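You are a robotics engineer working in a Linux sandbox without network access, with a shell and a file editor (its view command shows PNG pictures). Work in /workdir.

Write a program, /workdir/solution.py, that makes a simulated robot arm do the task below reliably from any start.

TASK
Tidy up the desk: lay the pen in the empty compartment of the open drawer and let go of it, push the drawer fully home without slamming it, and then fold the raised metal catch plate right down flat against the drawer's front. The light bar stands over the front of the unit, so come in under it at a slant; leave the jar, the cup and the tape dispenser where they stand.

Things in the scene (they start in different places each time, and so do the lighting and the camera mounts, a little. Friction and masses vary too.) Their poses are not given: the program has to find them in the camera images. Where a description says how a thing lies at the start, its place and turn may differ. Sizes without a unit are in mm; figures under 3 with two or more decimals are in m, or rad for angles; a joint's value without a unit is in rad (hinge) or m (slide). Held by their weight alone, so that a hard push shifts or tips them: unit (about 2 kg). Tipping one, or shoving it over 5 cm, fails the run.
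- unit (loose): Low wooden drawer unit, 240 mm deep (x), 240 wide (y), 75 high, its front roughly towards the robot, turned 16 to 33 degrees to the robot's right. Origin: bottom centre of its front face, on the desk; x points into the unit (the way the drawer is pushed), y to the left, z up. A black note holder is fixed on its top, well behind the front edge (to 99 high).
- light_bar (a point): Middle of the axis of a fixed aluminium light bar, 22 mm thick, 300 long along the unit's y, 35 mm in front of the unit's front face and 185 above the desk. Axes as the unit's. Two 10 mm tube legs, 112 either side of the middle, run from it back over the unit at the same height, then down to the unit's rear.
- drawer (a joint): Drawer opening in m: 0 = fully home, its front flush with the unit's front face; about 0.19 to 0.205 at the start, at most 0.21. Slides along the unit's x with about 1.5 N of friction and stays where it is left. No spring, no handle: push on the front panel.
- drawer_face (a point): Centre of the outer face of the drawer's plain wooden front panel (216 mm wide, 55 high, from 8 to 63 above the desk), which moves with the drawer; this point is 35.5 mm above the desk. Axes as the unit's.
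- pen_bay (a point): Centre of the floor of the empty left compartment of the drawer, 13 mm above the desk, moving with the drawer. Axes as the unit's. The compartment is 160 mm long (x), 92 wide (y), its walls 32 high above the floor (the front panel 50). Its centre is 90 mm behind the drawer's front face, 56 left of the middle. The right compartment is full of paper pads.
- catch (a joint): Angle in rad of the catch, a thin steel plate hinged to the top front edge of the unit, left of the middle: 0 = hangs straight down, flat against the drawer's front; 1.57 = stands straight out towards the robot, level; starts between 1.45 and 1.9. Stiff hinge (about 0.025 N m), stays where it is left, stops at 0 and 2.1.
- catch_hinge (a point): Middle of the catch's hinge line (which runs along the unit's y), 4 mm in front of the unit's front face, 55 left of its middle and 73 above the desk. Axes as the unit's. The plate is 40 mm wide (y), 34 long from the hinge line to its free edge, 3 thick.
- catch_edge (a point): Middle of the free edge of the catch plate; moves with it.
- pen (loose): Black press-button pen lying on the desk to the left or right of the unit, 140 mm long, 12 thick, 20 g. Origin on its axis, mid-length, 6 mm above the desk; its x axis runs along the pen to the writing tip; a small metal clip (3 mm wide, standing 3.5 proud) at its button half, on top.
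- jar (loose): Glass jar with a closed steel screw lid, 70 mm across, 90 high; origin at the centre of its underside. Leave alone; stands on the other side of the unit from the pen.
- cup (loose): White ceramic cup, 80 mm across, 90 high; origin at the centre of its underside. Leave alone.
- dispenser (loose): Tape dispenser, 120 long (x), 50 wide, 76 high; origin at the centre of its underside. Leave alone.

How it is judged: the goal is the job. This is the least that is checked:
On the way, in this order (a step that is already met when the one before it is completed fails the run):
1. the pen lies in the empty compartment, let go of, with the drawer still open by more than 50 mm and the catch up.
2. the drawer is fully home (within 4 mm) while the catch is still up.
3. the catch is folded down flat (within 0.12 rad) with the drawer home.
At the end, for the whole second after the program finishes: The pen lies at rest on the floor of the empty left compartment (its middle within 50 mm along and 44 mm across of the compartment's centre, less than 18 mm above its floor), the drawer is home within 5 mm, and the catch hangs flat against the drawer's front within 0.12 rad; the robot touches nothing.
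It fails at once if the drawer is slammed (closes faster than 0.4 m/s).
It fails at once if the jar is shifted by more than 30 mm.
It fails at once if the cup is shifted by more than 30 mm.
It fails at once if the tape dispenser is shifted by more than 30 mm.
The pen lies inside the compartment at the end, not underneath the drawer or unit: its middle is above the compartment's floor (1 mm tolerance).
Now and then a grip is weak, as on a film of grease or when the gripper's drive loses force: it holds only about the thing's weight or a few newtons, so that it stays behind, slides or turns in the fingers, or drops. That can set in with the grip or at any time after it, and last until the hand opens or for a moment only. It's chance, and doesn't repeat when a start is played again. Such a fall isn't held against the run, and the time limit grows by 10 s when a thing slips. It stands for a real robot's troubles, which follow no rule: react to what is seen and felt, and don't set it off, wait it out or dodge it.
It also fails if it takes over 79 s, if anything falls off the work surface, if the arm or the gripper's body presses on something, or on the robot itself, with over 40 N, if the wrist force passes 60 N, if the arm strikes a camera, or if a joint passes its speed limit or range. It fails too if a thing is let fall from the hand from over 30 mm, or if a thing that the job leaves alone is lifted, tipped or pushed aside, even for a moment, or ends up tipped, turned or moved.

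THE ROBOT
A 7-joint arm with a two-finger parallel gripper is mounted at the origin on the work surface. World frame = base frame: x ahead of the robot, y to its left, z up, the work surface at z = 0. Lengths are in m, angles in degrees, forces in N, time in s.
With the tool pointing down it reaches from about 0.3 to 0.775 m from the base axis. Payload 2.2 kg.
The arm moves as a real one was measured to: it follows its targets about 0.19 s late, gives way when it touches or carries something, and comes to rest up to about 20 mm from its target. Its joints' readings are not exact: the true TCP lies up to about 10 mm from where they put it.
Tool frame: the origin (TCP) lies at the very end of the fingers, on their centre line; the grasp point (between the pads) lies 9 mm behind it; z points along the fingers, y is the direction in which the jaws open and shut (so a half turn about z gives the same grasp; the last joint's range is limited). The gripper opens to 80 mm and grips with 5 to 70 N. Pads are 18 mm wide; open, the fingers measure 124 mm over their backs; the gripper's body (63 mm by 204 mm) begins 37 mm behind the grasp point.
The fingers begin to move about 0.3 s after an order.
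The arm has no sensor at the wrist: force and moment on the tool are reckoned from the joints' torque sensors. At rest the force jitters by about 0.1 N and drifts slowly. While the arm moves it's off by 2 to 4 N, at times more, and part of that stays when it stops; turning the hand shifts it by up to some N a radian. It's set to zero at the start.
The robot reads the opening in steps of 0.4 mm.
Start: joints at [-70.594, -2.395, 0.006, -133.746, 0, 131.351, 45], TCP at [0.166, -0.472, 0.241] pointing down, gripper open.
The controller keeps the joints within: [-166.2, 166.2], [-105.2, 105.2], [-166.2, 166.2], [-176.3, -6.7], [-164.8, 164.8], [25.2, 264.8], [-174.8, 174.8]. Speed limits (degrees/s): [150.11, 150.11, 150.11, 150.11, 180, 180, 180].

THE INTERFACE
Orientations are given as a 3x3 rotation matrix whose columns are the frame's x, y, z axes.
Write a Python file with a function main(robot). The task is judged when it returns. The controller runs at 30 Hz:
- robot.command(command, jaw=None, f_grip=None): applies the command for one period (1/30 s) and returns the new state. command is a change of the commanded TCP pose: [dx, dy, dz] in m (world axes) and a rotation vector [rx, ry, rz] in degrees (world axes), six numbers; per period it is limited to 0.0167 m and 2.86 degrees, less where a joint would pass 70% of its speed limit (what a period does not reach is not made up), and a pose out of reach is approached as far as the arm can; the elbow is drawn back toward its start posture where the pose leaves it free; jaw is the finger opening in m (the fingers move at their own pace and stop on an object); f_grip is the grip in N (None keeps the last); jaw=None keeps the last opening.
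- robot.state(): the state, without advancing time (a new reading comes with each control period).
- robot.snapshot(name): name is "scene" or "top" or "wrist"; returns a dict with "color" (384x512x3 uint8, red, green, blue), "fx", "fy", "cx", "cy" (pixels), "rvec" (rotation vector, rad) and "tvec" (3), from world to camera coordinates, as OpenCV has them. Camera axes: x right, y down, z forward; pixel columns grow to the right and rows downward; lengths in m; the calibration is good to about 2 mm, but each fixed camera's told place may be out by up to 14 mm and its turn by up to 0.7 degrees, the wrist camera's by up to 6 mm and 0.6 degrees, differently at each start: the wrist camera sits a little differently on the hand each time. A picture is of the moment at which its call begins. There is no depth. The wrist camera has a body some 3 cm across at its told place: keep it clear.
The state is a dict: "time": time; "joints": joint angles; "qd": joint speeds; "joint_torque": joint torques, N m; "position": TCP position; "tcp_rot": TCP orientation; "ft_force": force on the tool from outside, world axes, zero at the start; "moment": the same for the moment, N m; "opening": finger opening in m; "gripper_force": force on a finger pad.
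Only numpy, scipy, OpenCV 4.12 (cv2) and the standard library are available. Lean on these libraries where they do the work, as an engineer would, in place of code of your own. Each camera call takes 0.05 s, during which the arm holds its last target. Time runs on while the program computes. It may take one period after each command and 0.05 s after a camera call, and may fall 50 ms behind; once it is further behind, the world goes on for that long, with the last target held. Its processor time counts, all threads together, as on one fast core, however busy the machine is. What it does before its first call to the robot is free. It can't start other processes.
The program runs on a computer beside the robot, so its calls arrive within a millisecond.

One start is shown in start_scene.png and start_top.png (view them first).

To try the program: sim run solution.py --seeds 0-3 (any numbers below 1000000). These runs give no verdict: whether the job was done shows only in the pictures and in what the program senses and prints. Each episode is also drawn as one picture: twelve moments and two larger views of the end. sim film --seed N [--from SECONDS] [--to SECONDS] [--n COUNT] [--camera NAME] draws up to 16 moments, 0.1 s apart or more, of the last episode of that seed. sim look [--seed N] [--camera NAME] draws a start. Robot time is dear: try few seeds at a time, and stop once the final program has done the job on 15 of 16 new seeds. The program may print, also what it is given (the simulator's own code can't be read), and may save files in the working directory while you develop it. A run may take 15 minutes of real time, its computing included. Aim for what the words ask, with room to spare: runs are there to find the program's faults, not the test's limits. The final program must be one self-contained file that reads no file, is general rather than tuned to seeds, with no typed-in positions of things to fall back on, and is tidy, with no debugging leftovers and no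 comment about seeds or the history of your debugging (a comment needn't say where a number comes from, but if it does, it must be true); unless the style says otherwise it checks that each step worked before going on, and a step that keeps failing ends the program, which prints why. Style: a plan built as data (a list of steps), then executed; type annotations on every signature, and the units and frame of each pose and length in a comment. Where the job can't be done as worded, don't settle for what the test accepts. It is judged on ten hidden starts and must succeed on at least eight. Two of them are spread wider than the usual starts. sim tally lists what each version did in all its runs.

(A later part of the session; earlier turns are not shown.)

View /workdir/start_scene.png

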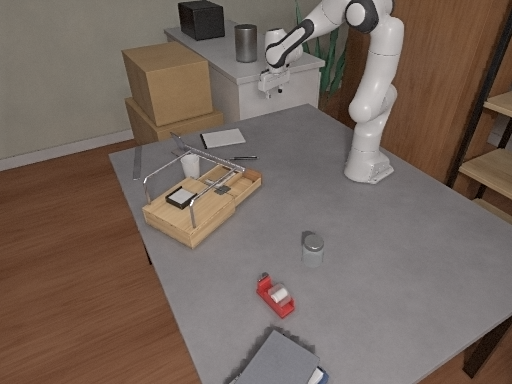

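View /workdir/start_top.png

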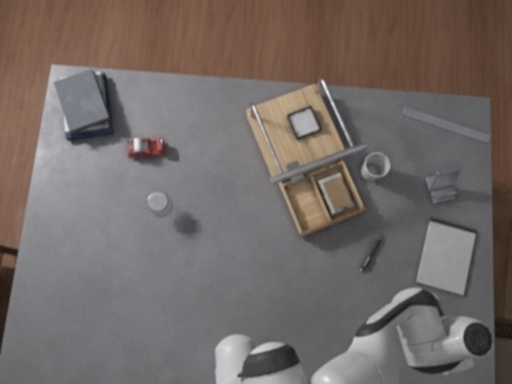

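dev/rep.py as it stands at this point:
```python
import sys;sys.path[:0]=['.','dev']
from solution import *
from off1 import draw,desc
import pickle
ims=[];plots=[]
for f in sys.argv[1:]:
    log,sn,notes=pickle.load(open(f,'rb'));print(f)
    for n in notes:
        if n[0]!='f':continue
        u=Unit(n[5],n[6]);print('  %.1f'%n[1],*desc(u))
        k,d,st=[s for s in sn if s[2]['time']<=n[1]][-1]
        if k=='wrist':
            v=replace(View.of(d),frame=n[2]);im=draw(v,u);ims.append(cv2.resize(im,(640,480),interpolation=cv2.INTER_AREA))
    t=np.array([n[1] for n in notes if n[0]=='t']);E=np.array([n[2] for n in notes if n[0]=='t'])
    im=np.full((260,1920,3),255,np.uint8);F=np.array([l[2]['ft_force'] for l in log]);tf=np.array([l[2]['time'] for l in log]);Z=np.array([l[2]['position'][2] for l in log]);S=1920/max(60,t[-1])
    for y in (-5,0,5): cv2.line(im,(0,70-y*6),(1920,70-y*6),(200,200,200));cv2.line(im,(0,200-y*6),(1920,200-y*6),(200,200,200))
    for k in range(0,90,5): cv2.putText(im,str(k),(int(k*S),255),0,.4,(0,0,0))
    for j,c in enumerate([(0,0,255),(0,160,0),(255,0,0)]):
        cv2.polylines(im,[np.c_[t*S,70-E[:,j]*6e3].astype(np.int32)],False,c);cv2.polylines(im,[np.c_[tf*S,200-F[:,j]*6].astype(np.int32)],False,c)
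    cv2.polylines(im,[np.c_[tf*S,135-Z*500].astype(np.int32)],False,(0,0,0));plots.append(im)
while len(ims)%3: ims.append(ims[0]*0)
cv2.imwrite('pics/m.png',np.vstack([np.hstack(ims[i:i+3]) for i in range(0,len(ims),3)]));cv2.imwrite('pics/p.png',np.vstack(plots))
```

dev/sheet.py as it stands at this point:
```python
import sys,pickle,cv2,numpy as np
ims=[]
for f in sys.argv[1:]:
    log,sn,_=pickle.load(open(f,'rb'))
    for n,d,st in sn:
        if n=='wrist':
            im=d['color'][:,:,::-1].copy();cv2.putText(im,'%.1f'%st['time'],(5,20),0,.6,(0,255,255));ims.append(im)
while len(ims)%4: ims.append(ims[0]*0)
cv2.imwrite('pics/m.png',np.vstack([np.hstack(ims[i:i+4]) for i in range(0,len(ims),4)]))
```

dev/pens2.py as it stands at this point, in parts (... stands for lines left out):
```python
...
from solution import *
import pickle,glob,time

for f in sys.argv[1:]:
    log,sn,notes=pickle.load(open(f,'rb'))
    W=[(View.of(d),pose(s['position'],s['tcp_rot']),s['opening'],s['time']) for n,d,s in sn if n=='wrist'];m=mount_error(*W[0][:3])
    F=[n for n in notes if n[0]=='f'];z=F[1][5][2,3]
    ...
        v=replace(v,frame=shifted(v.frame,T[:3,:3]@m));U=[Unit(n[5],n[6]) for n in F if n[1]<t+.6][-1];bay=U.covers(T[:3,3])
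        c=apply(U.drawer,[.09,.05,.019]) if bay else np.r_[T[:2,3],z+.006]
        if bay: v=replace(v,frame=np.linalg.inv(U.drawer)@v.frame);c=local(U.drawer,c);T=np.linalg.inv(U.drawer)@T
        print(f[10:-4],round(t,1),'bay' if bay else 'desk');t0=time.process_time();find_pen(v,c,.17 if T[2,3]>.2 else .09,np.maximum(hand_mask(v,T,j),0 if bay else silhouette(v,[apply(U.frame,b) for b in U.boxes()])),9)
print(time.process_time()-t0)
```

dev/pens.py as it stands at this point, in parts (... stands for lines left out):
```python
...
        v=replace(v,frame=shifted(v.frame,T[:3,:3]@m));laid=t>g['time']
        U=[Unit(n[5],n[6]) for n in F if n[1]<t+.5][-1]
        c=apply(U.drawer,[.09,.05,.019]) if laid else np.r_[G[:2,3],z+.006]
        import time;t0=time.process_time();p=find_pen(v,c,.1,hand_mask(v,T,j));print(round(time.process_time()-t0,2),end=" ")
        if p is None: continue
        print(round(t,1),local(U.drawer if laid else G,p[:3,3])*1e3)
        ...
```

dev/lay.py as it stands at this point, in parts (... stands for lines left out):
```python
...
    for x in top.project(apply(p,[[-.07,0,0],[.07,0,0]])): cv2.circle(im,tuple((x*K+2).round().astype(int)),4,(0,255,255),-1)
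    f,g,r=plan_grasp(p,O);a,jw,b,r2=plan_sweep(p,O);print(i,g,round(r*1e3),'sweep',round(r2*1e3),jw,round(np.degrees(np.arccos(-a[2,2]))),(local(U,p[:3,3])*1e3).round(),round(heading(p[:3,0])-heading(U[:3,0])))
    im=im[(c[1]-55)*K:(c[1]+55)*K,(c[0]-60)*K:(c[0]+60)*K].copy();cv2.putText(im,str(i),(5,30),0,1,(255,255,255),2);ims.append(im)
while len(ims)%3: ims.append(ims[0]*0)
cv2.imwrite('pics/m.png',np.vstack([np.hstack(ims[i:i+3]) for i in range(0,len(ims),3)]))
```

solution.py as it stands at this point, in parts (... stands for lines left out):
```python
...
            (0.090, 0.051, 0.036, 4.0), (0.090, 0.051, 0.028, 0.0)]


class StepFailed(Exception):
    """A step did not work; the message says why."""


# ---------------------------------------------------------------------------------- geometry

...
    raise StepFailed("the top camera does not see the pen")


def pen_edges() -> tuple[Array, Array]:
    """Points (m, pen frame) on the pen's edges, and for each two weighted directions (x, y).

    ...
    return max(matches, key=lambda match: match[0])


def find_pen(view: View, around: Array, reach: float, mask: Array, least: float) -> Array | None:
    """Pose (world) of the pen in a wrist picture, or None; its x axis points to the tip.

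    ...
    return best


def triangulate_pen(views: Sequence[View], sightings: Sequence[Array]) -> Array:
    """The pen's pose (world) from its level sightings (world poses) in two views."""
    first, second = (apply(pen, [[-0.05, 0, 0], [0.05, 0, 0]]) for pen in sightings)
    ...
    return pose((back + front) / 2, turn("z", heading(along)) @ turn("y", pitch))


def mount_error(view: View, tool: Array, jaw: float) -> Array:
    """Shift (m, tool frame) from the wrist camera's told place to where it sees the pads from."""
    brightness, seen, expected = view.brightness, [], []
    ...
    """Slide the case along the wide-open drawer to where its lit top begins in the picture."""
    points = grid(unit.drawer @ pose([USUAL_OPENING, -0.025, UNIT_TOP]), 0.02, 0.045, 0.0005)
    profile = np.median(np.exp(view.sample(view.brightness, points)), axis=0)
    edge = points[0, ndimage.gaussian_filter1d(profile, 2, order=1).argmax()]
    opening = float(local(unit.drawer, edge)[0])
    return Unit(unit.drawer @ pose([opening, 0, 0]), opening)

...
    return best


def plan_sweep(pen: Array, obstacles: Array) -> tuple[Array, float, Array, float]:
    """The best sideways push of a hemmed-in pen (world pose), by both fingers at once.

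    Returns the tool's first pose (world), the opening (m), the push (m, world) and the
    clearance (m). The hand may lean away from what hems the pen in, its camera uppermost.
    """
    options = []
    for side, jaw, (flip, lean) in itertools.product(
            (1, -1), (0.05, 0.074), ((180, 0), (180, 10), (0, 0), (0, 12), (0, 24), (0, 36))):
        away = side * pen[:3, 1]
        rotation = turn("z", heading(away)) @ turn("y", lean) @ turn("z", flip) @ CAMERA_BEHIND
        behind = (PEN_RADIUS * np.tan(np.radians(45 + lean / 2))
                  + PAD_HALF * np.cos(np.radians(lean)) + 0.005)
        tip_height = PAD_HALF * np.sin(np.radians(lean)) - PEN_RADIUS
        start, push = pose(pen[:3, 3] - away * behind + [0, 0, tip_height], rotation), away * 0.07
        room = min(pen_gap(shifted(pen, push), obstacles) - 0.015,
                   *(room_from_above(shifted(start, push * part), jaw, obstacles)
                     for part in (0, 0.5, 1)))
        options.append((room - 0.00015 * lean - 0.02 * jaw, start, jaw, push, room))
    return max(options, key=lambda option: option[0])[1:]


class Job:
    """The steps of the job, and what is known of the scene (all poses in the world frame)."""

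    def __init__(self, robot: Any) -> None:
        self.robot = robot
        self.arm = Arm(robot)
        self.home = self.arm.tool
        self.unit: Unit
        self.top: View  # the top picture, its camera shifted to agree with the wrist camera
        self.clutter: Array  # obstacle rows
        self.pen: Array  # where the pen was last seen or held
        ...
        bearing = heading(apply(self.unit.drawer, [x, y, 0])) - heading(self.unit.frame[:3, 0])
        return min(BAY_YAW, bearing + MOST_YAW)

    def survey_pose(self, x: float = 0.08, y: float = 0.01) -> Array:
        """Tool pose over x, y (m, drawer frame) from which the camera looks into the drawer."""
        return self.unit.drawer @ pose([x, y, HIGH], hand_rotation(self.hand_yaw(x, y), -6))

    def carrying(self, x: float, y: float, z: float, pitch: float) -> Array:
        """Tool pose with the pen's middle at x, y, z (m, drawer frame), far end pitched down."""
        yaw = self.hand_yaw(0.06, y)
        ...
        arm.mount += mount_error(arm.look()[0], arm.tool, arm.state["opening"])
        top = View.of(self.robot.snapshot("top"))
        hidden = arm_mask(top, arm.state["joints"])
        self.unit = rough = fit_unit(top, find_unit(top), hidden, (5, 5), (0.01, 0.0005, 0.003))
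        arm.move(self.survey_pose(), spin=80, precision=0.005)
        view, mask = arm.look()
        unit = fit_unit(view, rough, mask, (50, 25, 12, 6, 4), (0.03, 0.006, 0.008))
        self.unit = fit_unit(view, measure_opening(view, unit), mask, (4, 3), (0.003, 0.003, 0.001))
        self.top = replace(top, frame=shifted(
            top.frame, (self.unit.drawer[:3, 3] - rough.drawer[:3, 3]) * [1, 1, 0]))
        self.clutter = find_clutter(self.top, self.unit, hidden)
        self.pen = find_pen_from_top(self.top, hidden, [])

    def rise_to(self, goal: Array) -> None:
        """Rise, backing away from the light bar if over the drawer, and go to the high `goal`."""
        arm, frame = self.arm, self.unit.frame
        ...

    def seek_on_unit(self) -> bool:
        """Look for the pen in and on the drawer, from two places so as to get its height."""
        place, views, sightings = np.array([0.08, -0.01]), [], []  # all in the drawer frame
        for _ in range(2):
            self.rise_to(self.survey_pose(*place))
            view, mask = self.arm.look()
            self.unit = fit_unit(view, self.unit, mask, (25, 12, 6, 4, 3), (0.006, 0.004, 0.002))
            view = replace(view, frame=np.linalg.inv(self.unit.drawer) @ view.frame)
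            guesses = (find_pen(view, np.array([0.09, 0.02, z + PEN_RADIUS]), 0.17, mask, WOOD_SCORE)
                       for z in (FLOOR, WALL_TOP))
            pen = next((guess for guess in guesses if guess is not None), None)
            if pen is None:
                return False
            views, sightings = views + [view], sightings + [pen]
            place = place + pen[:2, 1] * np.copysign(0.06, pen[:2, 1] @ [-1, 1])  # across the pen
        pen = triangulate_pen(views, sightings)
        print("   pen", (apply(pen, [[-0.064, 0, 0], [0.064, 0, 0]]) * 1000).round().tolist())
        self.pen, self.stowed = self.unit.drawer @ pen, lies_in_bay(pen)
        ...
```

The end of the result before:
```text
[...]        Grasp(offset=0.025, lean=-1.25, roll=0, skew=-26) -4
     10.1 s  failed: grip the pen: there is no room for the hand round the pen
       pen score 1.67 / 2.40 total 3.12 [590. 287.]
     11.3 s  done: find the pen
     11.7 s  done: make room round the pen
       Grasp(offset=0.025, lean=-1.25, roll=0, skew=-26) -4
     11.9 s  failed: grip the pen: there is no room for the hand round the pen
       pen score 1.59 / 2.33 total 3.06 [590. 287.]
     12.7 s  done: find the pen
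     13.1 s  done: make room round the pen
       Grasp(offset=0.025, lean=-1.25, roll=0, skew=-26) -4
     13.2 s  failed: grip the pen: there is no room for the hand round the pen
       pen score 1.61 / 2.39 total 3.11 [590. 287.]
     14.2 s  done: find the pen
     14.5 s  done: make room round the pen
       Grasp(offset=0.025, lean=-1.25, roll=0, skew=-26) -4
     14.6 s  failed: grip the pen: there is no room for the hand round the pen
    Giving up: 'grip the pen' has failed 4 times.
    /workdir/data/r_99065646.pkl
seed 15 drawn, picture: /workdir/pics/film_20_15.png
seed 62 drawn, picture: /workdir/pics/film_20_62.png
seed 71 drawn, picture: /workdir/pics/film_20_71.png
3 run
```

```bash
cd /workdir && mv data/r_99464556.pkl data/done/s15c.pkl; mv data/r_99544776.pkl data/done/s62.pkl; mv data/r_99065646.pkl data/done/t71.pkl; python3 dev/rep.py data/done/s62.pkl; cp pics/m.png pics/b.png; python3 dev/sheet.py data/done/s62.pkl data/done/t71.pkl; python3 dev/pens.py 2>/dev/null; true
```

View /workdir/pics/m.png

View /workdir/pics/b.png

```text
data/done/s62.pkl
  0.6 [586.5 125.2  -0.1] [21.5 -0.  -0. ] 189.5
  4.8 [581.6 105.3   8.7] [18.9 -1.7 -0.8] 150.2
  4.8 [611.1 115.4   8.9] [18.9 -1.7 -1.1] 181.4
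  31.1 [607.3 125.1   8.2] [19.3 -2.  -1. ] 181.5
  39.4 [621.8 121.2   8.4] [18.5 -1.1 -0.8] 191.6
  41.0 [622.2 122.1   8.2] [18.4 -0.9 -1.1] 193.5
  42.4 [623.  121.1   7. ] [18.4 -0.5 -1. ] 193.1
  43.9 [622.3 122.2   7.6] [18.4 -0.5 -1.1] 193.8
  53.1 [615.2 135.9   5. ] [17.6 -1.1 -0.2] 80.0
  61.1 [624.1 143.4   6.3] [18.1 -1.   0.6] 1.7
  67.9 [623.8 142.8   6.8] [18.7 -1.   0.9] 1.9
```

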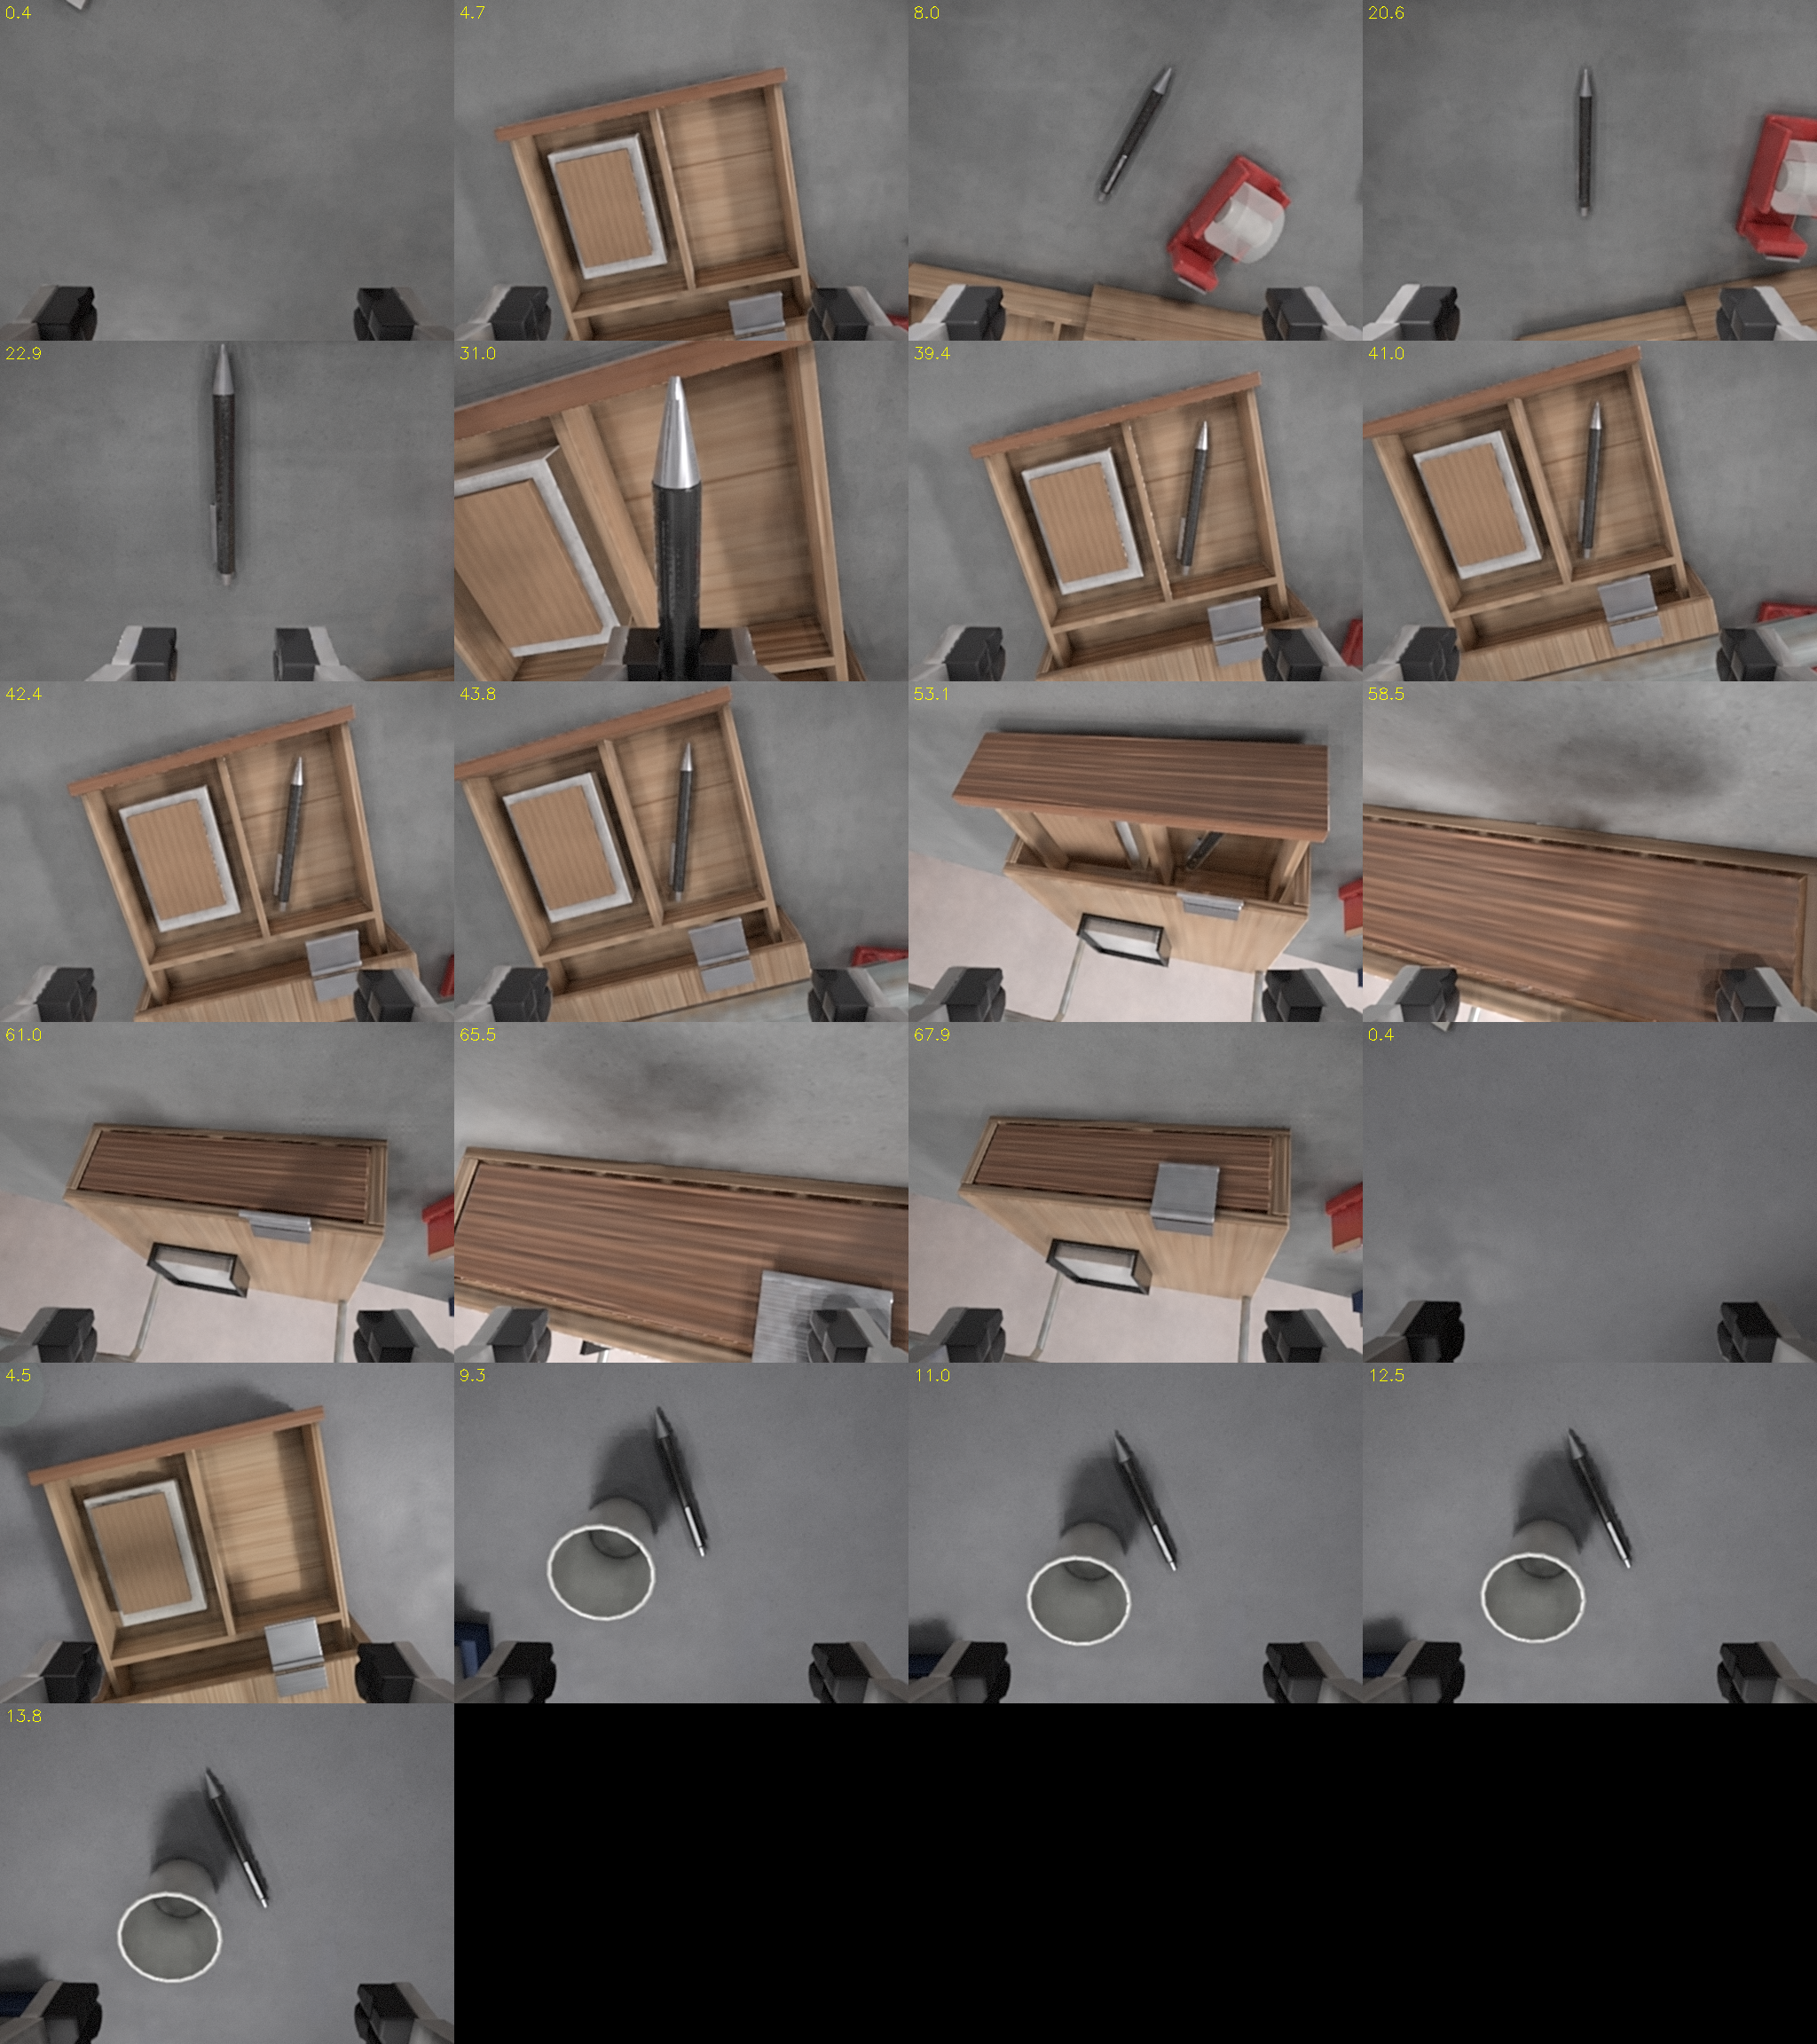

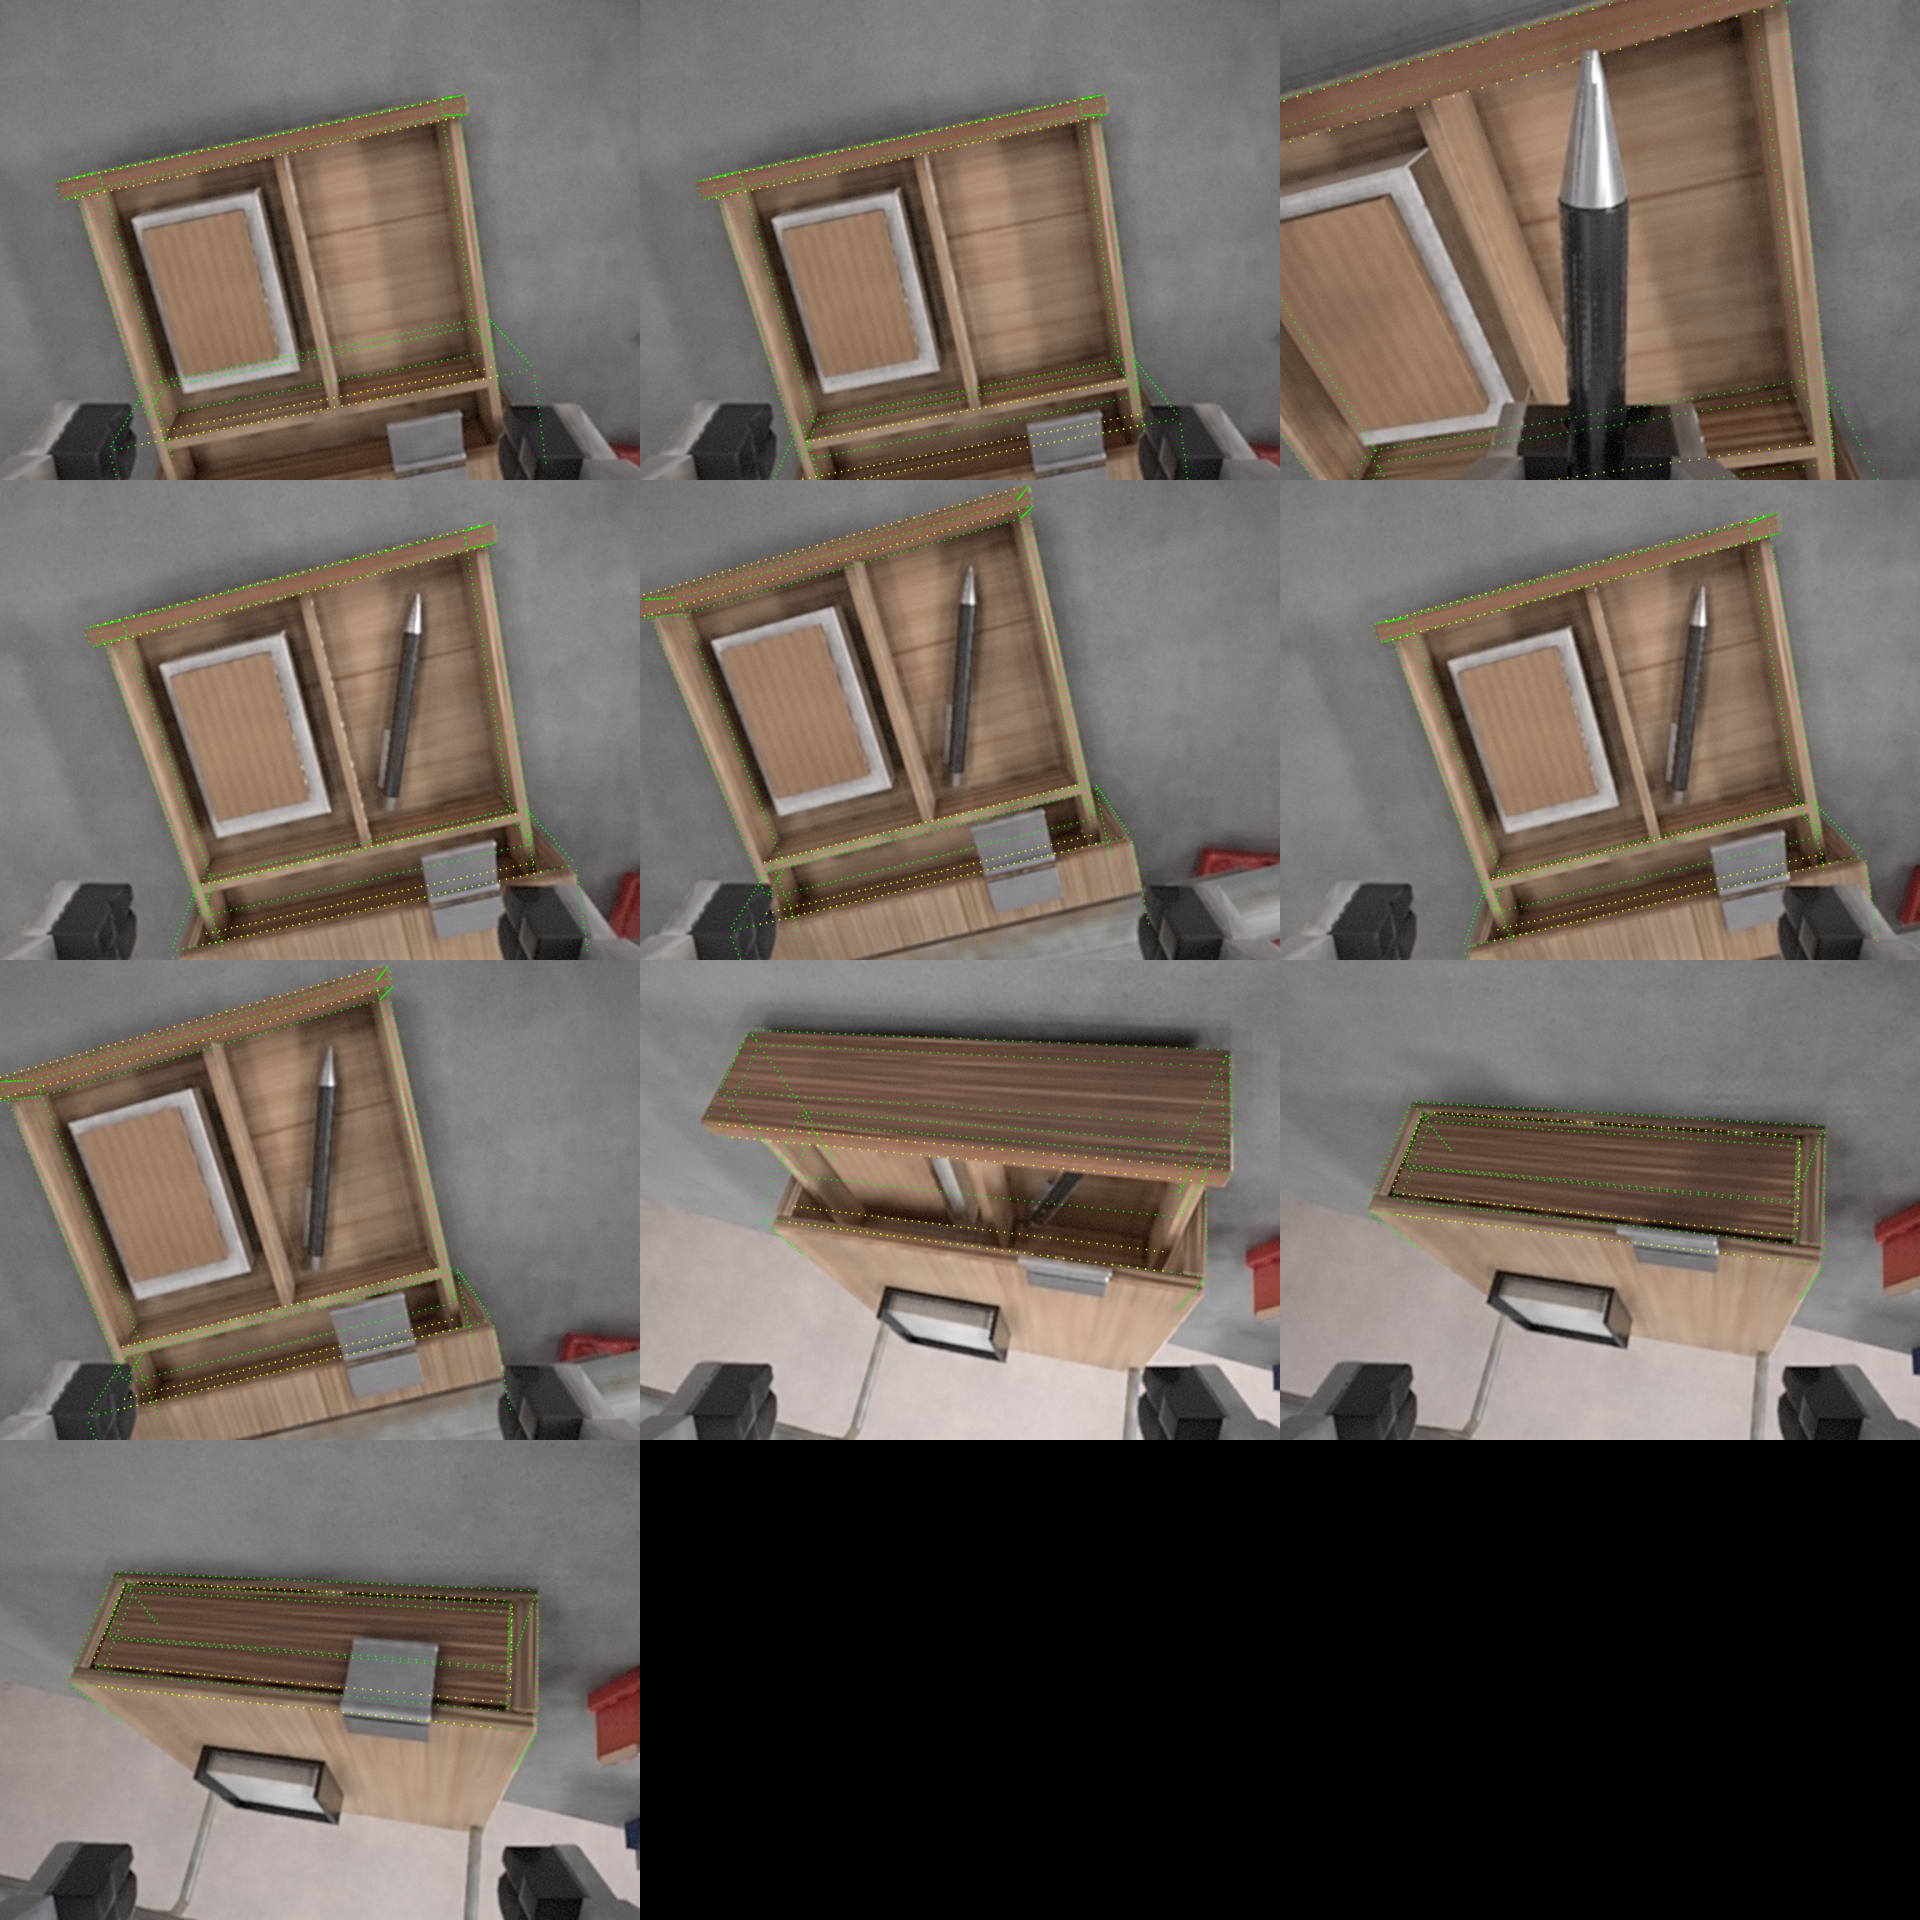

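```bash
cd /workdir && python3 - <<'E'
s=open('solution.py').read()
def rep(a,b,n=1):
    global s
    assert s.count(a)==n,(s.count(a),a)
    s=s.replace(a,b)
def between(a,b,new):
    global s
    i=s.index(a);j=s.index(b,i);s=s[:i]+new+s[j:]
between("def pen_edges(","def find_pen(view",'''def pen_edges() -> tuple[Array, Array, Array]:
    """Points (m, pen frame) on the pen's edges, and two sets of weighted directions (x, y).

    The first leads to the paler side of the edge; the second out of the pen, on its outline.
    """
    radius, clip_top, button, none = BARREL_WIDTH / 2, PEN_RADIUS + 0.003, 0.003, (0, 0)
    arc = np.array([turn("x", angle)[:, 2] for angle in range(-60, 61, 5)]) * radius
    edges = [(arc + [CONE_X, 0, 0], (1, 0), none), (arc + [BUTTON_X, 0, 0], (-1, 0), none)]
    for side, clip_end in zip((1, -1), CLIP_X):
        lines = [((BUTTON_X, radius, 0), (CONE_X, radius, 0), (0, 1), (0, 0.5)),
                 ((CONE_X + 0.002, radius, 0), (PEN_HALF, 0.001, 0), none, (0.1, 0.4)),
                 ((-PEN_HALF, button, 0), (BUTTON_X - 0.002, button, 0), none, (0, 0.3)),
                 ((-PEN_HALF, 0, 0), (-PEN_HALF, button, 0), none, (-0.2, 0)),
                 ((clip_end, -0.002, clip_top), (clip_end, 0.002, clip_top), (0.4 * side, 0), none),
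                 ((CLIP_X[0], 0.0015, clip_top), (CLIP_X[1], 0.0015, clip_top), (0, -0.3), none)]
        edges += [(line(a, b, 0.0005) * [1, side, 1], *np.multiply(ways, [1, side]))
                  for a, b, *ways in lines]
    rows = [(point, *np.divide(ways, len(points))) for points, *ways in edges for point in points]
    return tuple(map(np.array, zip(*rows)))


def match_pen(view: View, rough: Array) -> tuple[float, Array]:
    """How well the pen's edges can be matched near a rough level pose, and where (world)."""
    step, half = 0.0005, np.array([160, 36])  # the pattern's half size in steps
    points, slopes = grid(rough, 0.108, 0.03, step), []
    for values, faint in ((view.paleness, 0.05), (np.clip(view.warmth, 0.1, 0.4), 0.02)):
        strip = view.sample(values, points)
        slope = np.dstack([ndimage.gaussian_filter(strip, 1.3, axis) for axis in ((0, 1), (1, 0))])
        slopes.append(slope / (np.linalg.norm(slope, axis=2, keepdims=True) + faint))
    slopes = np.dstack(slopes)
    eye, (marks, paler, outward), matches = local(rough, view.frame[:3, 3]), pen_edges(), []
    for yaw in np.add.outer([0, 180], np.arange(-6, 7, 1.2)).ravel():
        rotation = turn("z", yaw)
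        rays = marks @ rotation.T - eye
        cells = np.round((eye - rays * eye[2] / rays[:, 2:])[:, :2] / step + half).astype(int)
        cells = np.clip(cells, 0, 2 * half)
        ways = np.hstack([paler @ rotation[:2, :2].T, outward @ rotation[:2, :2].T])
        pattern = np.zeros((*(2 * half[::-1] + 1), 4), np.float32)
        np.add.at(pattern, tuple(cells.T[::-1]), ways)
        _, peak, _, corner = cv2.minMaxLoc(cv2.matchTemplate(slopes, pattern, cv2.TM_CCORR))
        # The outline of the metal ends, brighter or darker than the ground, tells tip from button.
        ends = np.abs(np.sum(slopes[tuple((cells + corner).T[::-1])][:, :2] * ways[:, 2:], axis=1))
        matches.append((peak + EW * ends[~paler.any(axis=1)].sum(), peak,
                        pose(points[tuple(half + corner)[::-1]], rough[:3, :3] @ rotation)))
    A, B = (max(m, key=lambda match: match[0]) for m in (matches[:11], matches[11:]))
    print("   pen score %.2f (%.2f) / %.2f (%.2f)" % (A[0], A[1], B[0], B[1]), end=" ")
    return max(matches, key=lambda match: match[0])[1:]


''')
rep("\n\nclass StepFailed","\nEW=1.5\n\nclass StepFailed")
between("def triangulate_pen(","def mount_error",'''def triangulate_pen(eyes: Sequence[Array], sightings: Sequence[Array]) -> Array:
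    """The pen's pose from its level sightings (poses) from two places (m), all in one frame."""
    normal = np.cross(sightings[1][:3, 0], sightings[1][:3, 3] - eyes[1])  # of a plane through it
    rays = apply(sightings[0], [[-0.05, 0, 0], [0.05, 0, 0]]) - eyes[0]
    back, front = eyes[0] + rays * ((eyes[1] - eyes[0]) @ normal / (rays @ normal))[:, None]
    along = front - back
    pitch = -np.degrees(np.arcsin(along[2] / np.linalg.norm(along)))
    return pose((back + front) / 2, turn("z", heading(along)) @ turn("y", pitch))


''')
between("def plan_sweep(","class Job",'''def plan_sweep(pen: Array, obstacles: Array) -> tuple[Array, float, Array, float]:
    """The best sideways push of a hemmed-in pen (world pose): squarely, or else at one end.

    Returns the tool's first pose (world), the opening (m), the push (m, world) and the
    clearance (m). The hand may lean away from what hems the pen in, its camera uppermost.
    """
    touches = [(0.0, 0.05, 0), (0.0, 0.074, 0)]  # place along the pen (m), opening (m), hand's twist
    touches += itertools.product((-0.045, 0.045), [JAW_PUSH], (0, -30, 30))
    stances = [(180, 0), (180, 10), (0, 0), (0, 12), (0, 24), (0, 36)]  # flip and lean (degrees)
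    best, best_score = (pen, JAW_PUSH, np.zeros(3), -np.inf), -np.inf
    for (along, jaw, twist), side, (flip, lean) in itertools.product(touches, (1, -1), stances):
        cost = 0.00015 * lean + 0.02 * jaw + 0.2 * abs(along)
        if AMPLE_ROOM - cost <= best_score:
            continue
        away = side * pen[:3, 1]
        rotation = (turn("z", heading(away) + twist) @ turn("y", lean) @ turn("z", flip)
                    @ CAMERA_BEHIND)
        behind = (PEN_RADIUS * np.tan(np.radians(45 + lean / 2)) + 0.005
                  + PAD_HALF * np.cos(np.radians(lean)) + TIP_THICK * np.sin(np.radians(abs(twist))))
        tip_height = PAD_HALF * np.sin(np.radians(lean)) - PEN_RADIUS
        start, push = pose(apply(pen, [along, -side * behind, tip_height]), rotation), away * 0.07
        swung = pen @ pose([-along, 0, 0], turn("z", 35 * side * np.sign(along))) @ pose([along, 0, 0])
        room = min(pen_gap(swung, obstacles) if along else pen_gap(shifted(pen, push), obstacles) - 0.015,
                   *(room_from_above(shifted(start, push * part), jaw, obstacles)
                     for part in (0, 0.5, 1)))
        if room - cost > best_score:
            best, best_score = (start, jaw, push, room), room - cost
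    return best


''')
rep("def survey_pose(self, x: float = 0.08, y: float = 0.01)","def survey_pose(self, x: float, y: float)")
between("        arm.move(self.survey_pose(), spin","        self.top = replace(",'''        for _ in range(2):  # look again if the top camera was far out
            aimed = self.unit.drawer[:3, 3]
            self.survey(0.095, 0.01, 0.03)
            if np.linalg.norm((self.unit.drawer[:3, 3] - aimed)[:2]) < 0.022:
                break
''')
rep('''    def rise_to(self''','''    def survey(self, x: float, y: float, doubt: float) -> tuple[View, Array]:
        """Measure the open drawer, up to `doubt` (m) out, from over x, y (m, drawer frame).

        Returns the picture and the mask of the hand in it.
        """
        self.rise_to(self.unit.drawer @ pose([x, y, HIGH], hand_rotation(self.hand_yaw(x, y), -6)))
        view, mask = self.arm.look()
        unit = fit_unit(view, self.unit, mask, (50, 25, 12, 6, 4), (doubt, 0.006, 0.001))
        self.unit = fit_unit(view, measure_opening(view, unit), mask, (4, 3), (0.003, 0.003, 0.001))
        return view, mask

    def rise_to(self''')
between("    def survey_pose(","    def carrying(","")
rep("place, views, sightings = np.array([0.08, -0.01]), [], []","place, eyes, sightings = np.array([0.085, -0.01]), [], []")
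between("            self.rise_to(self.survey_pose(*place))","            view = replace(view, frame=np.linalg.inv(self.unit.drawer)","            view, mask = self.survey(*place, 0.008)\n")
rep("views, sightings = views + [view], sightings + [pen]","eyes, sightings = eyes + [view.frame[:3, 3]], sightings + [pen]")
rep("triangulate_pen(views, sightings)","triangulate_pen(eyes, sightings)")
rep('''    edge = points[0, ndimage.gaussian_filter1d(profile, 2, order=1).argmax()]
''','''    if view.sees(points).mean() < 0.75:
        return unit
    edge = points[0, ndimage.gaussian_filter1d(profile, 2, order=1).argmax()]
''')
rep("self.unit = rough = fit_unit(top, find_unit(top), hidden, (5, 5), (0.01, 0.0005, 0.003))","self.unit = rough = fit_unit(top, find_unit(top), hidden, (5, 5), (0.01, 0.0005, 0.001))")
open('solution.py','w').write(s)
s=open('dev/pens2.py').read()
s=s.replace("find_pen(v,c,","p=find_pen(v,c,").replace(",9)",",3.5 if bay else 2.2)\n        if p is not None:\n            im=cv2.convertScaleAbs(v.sample(v.image,grid(p,.08,.01,.00025))[:,:,::-1],alpha=1.5);cv2.putText(im,'%s %.0f'%(f[10:-4],t),(250,14),0,.5,(0,255,255));[cv2.line(im,(320+x*4,60),(320+x*4,80),(0,255,0)) for x in(-70,70)];ims.append(im)").replace("for f in sys","ims=[]\nfor f in sys")
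s+="\nwhile len(ims)%3: ims.append(ims[0]*0)\ncv2.imwrite('pics/m.png',np.vstack([np.hstack(ims[i:i+3]) for i in range(0,len(ims),3)]))\n"
open('dev/pens2.py','w').write(s)
E
python3 dev/pens2.py data/done/[st]*.pkl | tr -d '\n' | sed 's/pen score//g; s/\[[^]]*\]//g; s/  */ /g; s/\([st][0-9]\+[abc]\? [0-9]\)/\n\1/g' | grep -v 'bay$'
```

View /workdir/pics/m.png

```text

s15 4.3 bay 2.40 (1.77) / 2.51 (1.67) total 2.11 
s15 6.5 desk 2.15 (1.61) / 3.43 (2.25) total 2.78 1.11 (0.58) / 1.39 (0.75) total 1.07 
s15 10.4 bay 2.03 (1.06) / 2.65 (1.89) total 2.55 
s15b 6.9 desk 2.29 (1.83) / 3.66 (2.46) total 3.01 
s15b 12.5 desk 1.75 (1.02) / 2.09 (1.38) total 1.82 
s15b 32.0 desk 2.86 (2.03) / 2.88 (1.70) total 2.30 
s15b 36.5 bay 2.49 (2.06) / 2.39 (1.50) total 2.73 
s15b 44.0 desk 2.77 (2.01) / 3.04 (1.75) total 2.36 
s15b 49.3 desk 2.93 (1.85) / 2.65 (1.76) total 2.58 2.45 (1.72) / 2.36 (1.62) total 2.21 
s15b 54.3 desk 1.72 (1.12) / 2.07 (1.38) total 1.86 
s15b 72.1 bay 4.06 (3.21) / 3.88 (3.11) total 4.39 
s15b 73.8 bay 3.94 (3.15) / 3.52 (2.76) total 4.32 
s15c 6.5 desk 2.35 (1.78) / 3.66 (2.46) total 3.00 
s15c 18.7 desk 2.79 (2.21) / 3.22 (2.05) total 3.10 
s15c 20.7 desk 2.53 (2.04) / 3.26 (2.19) total 3.26 
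s15c 36.3 bay 4.16 (3.46) / 4.88 (3.96) total 5.14 
s15c 37.7 bay 4.03 (3.38) / 4.84 (3.90) total 5.06 
s3 8.0 desk 2.86 (2.25) / 4.25 (2.92) total 3.81 
s3 10.1 desk 2.37 (1.87) / 4.07 (2.74) total 3.66 
s3 27.0 bay 4.19 (3.50) / 5.17 (4.37) total 5.56 
s3 28.4 bay 4.20 (3.43) / 5.63 (4.28) total 5.44 
s4 4.7 bay 2.50 (1.65) / 2.66 (1.44) total 2.62 2.24 (1.60) / 2.31 (1.52) total 2.32 
s4 8.3 desk 3.82 (2.75) / 2.87 (2.11) total 3.77 
s4 13.1 desk 3.21 (2.13) / 2.43 (1.57) total 3.27 
s4 28.8 bay 3.99 (3.25) / 4.49 (3.33) total 4.44 
s44 7.7 desk 3.36 (2.60) / 4.46 (3.35) total 4.46 
s44 9.6 desk 3.21 (2.53) / 4.19 (3.15) total 4.31 
s44 27.2 bay 4.42 (3.37) / 4.31 (3.38) total 4.42 
s5 6.7 desk 4.26 (3.12) / 3.38 (2.60) total 4.28 
s5 8.8 desk 4.29 (3.08) / 3.30 (2.57) total 4.26 
s5 24.8 bay 4.12 (3.48) / 4.54 (3.42) total 4.62 
s5a 6.8 desk 4.31 (3.12) / 3.37 (2.57) total 4.28 
s5a 8.6 desk 3.88 (2.69) / 3.16 (2.44) total 3.88 
s6 7.0 desk 3.19 (2.71) / 4.28 (3.36) total 4.48 
s6 9.0 desk 2.73 (2.21) / 4.00 (3.04) total 4.16 
s6 25.0 bay 3.76 (3.18) / 5.66 (4.61) total 5.75 
s60 7.8 desk 3.20 (2.24) / 3.74 (2.63) total 3.81 
s60 9.7 desk 3.14 (2.26) / 3.40 (2.22) total 3.40 
s60 27.5 bay 4.84 (3.79) / 4.28 (3.30) total 4.99 
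s62 4.7 bay 2.18 (1.45) / 2.13 (1.52) total 1.90 
s62 8.0 desk 4.59 (3.41) / 3.43 (2.60) total 4.44 
s62 20.6 desk 3.49 (2.39) / 3.41 (2.61) total 3.49 
s62 22.9 desk 2.83 (1.82) / 3.02 (2.30) total 3.27 
s62 39.4 bay 4.08 (3.32) / 4.08 (3.25) total 4.43 
s62 41.0 bay 4.59 (3.82) / 3.98 (3.41) total 5.01 
s62 42.4 bay 4.29 (3.61) / 4.16 (3.38) total 4.79 
s62 43.8 bay 4.65 (3.79) / 4.06 (3.52) total 4.99 
s7 4.8 bay 2.35 (1.57) / 2.33 (1.63) total 2.19 
s7 7.3 desk 3.60 (2.98) / 4.40 (3.45) total 4.45 
s7 9.2 desk 3.09 (2.63) / 4.24 (3.51) total 4.52 
s7 25.6 bay 4.06 (3.34) / 5.39 (4.41) total 5.56 
s9 7.1 desk 3.03 (2.51) / 3.94 (3.02) total 3.83 
s9 9.3 desk 2.78 (2.38) / 3.79 (2.88) total 3.89 
s9 25.1 bay 4.02 (3.31) / 4.40 (3.26) total 4.35 
s9 26.8 bay 3.78 (3.08) / 4.21 (3.09) total 4.21 
t71 9.3 desk 2.27 (1.69) / 3.70 (2.51) total 3.27 
t71 11.0 desk 2.30 (1.62) / 3.61 (2.42) total 3.16 
t71 12.5 desk 2.22 (1.60) / 3.46 (2.32) total 3.04 
t71 13.8 desk 2.34 (1.54) / 3.50 (2.35) total 3.07 0.42187376500000084
```

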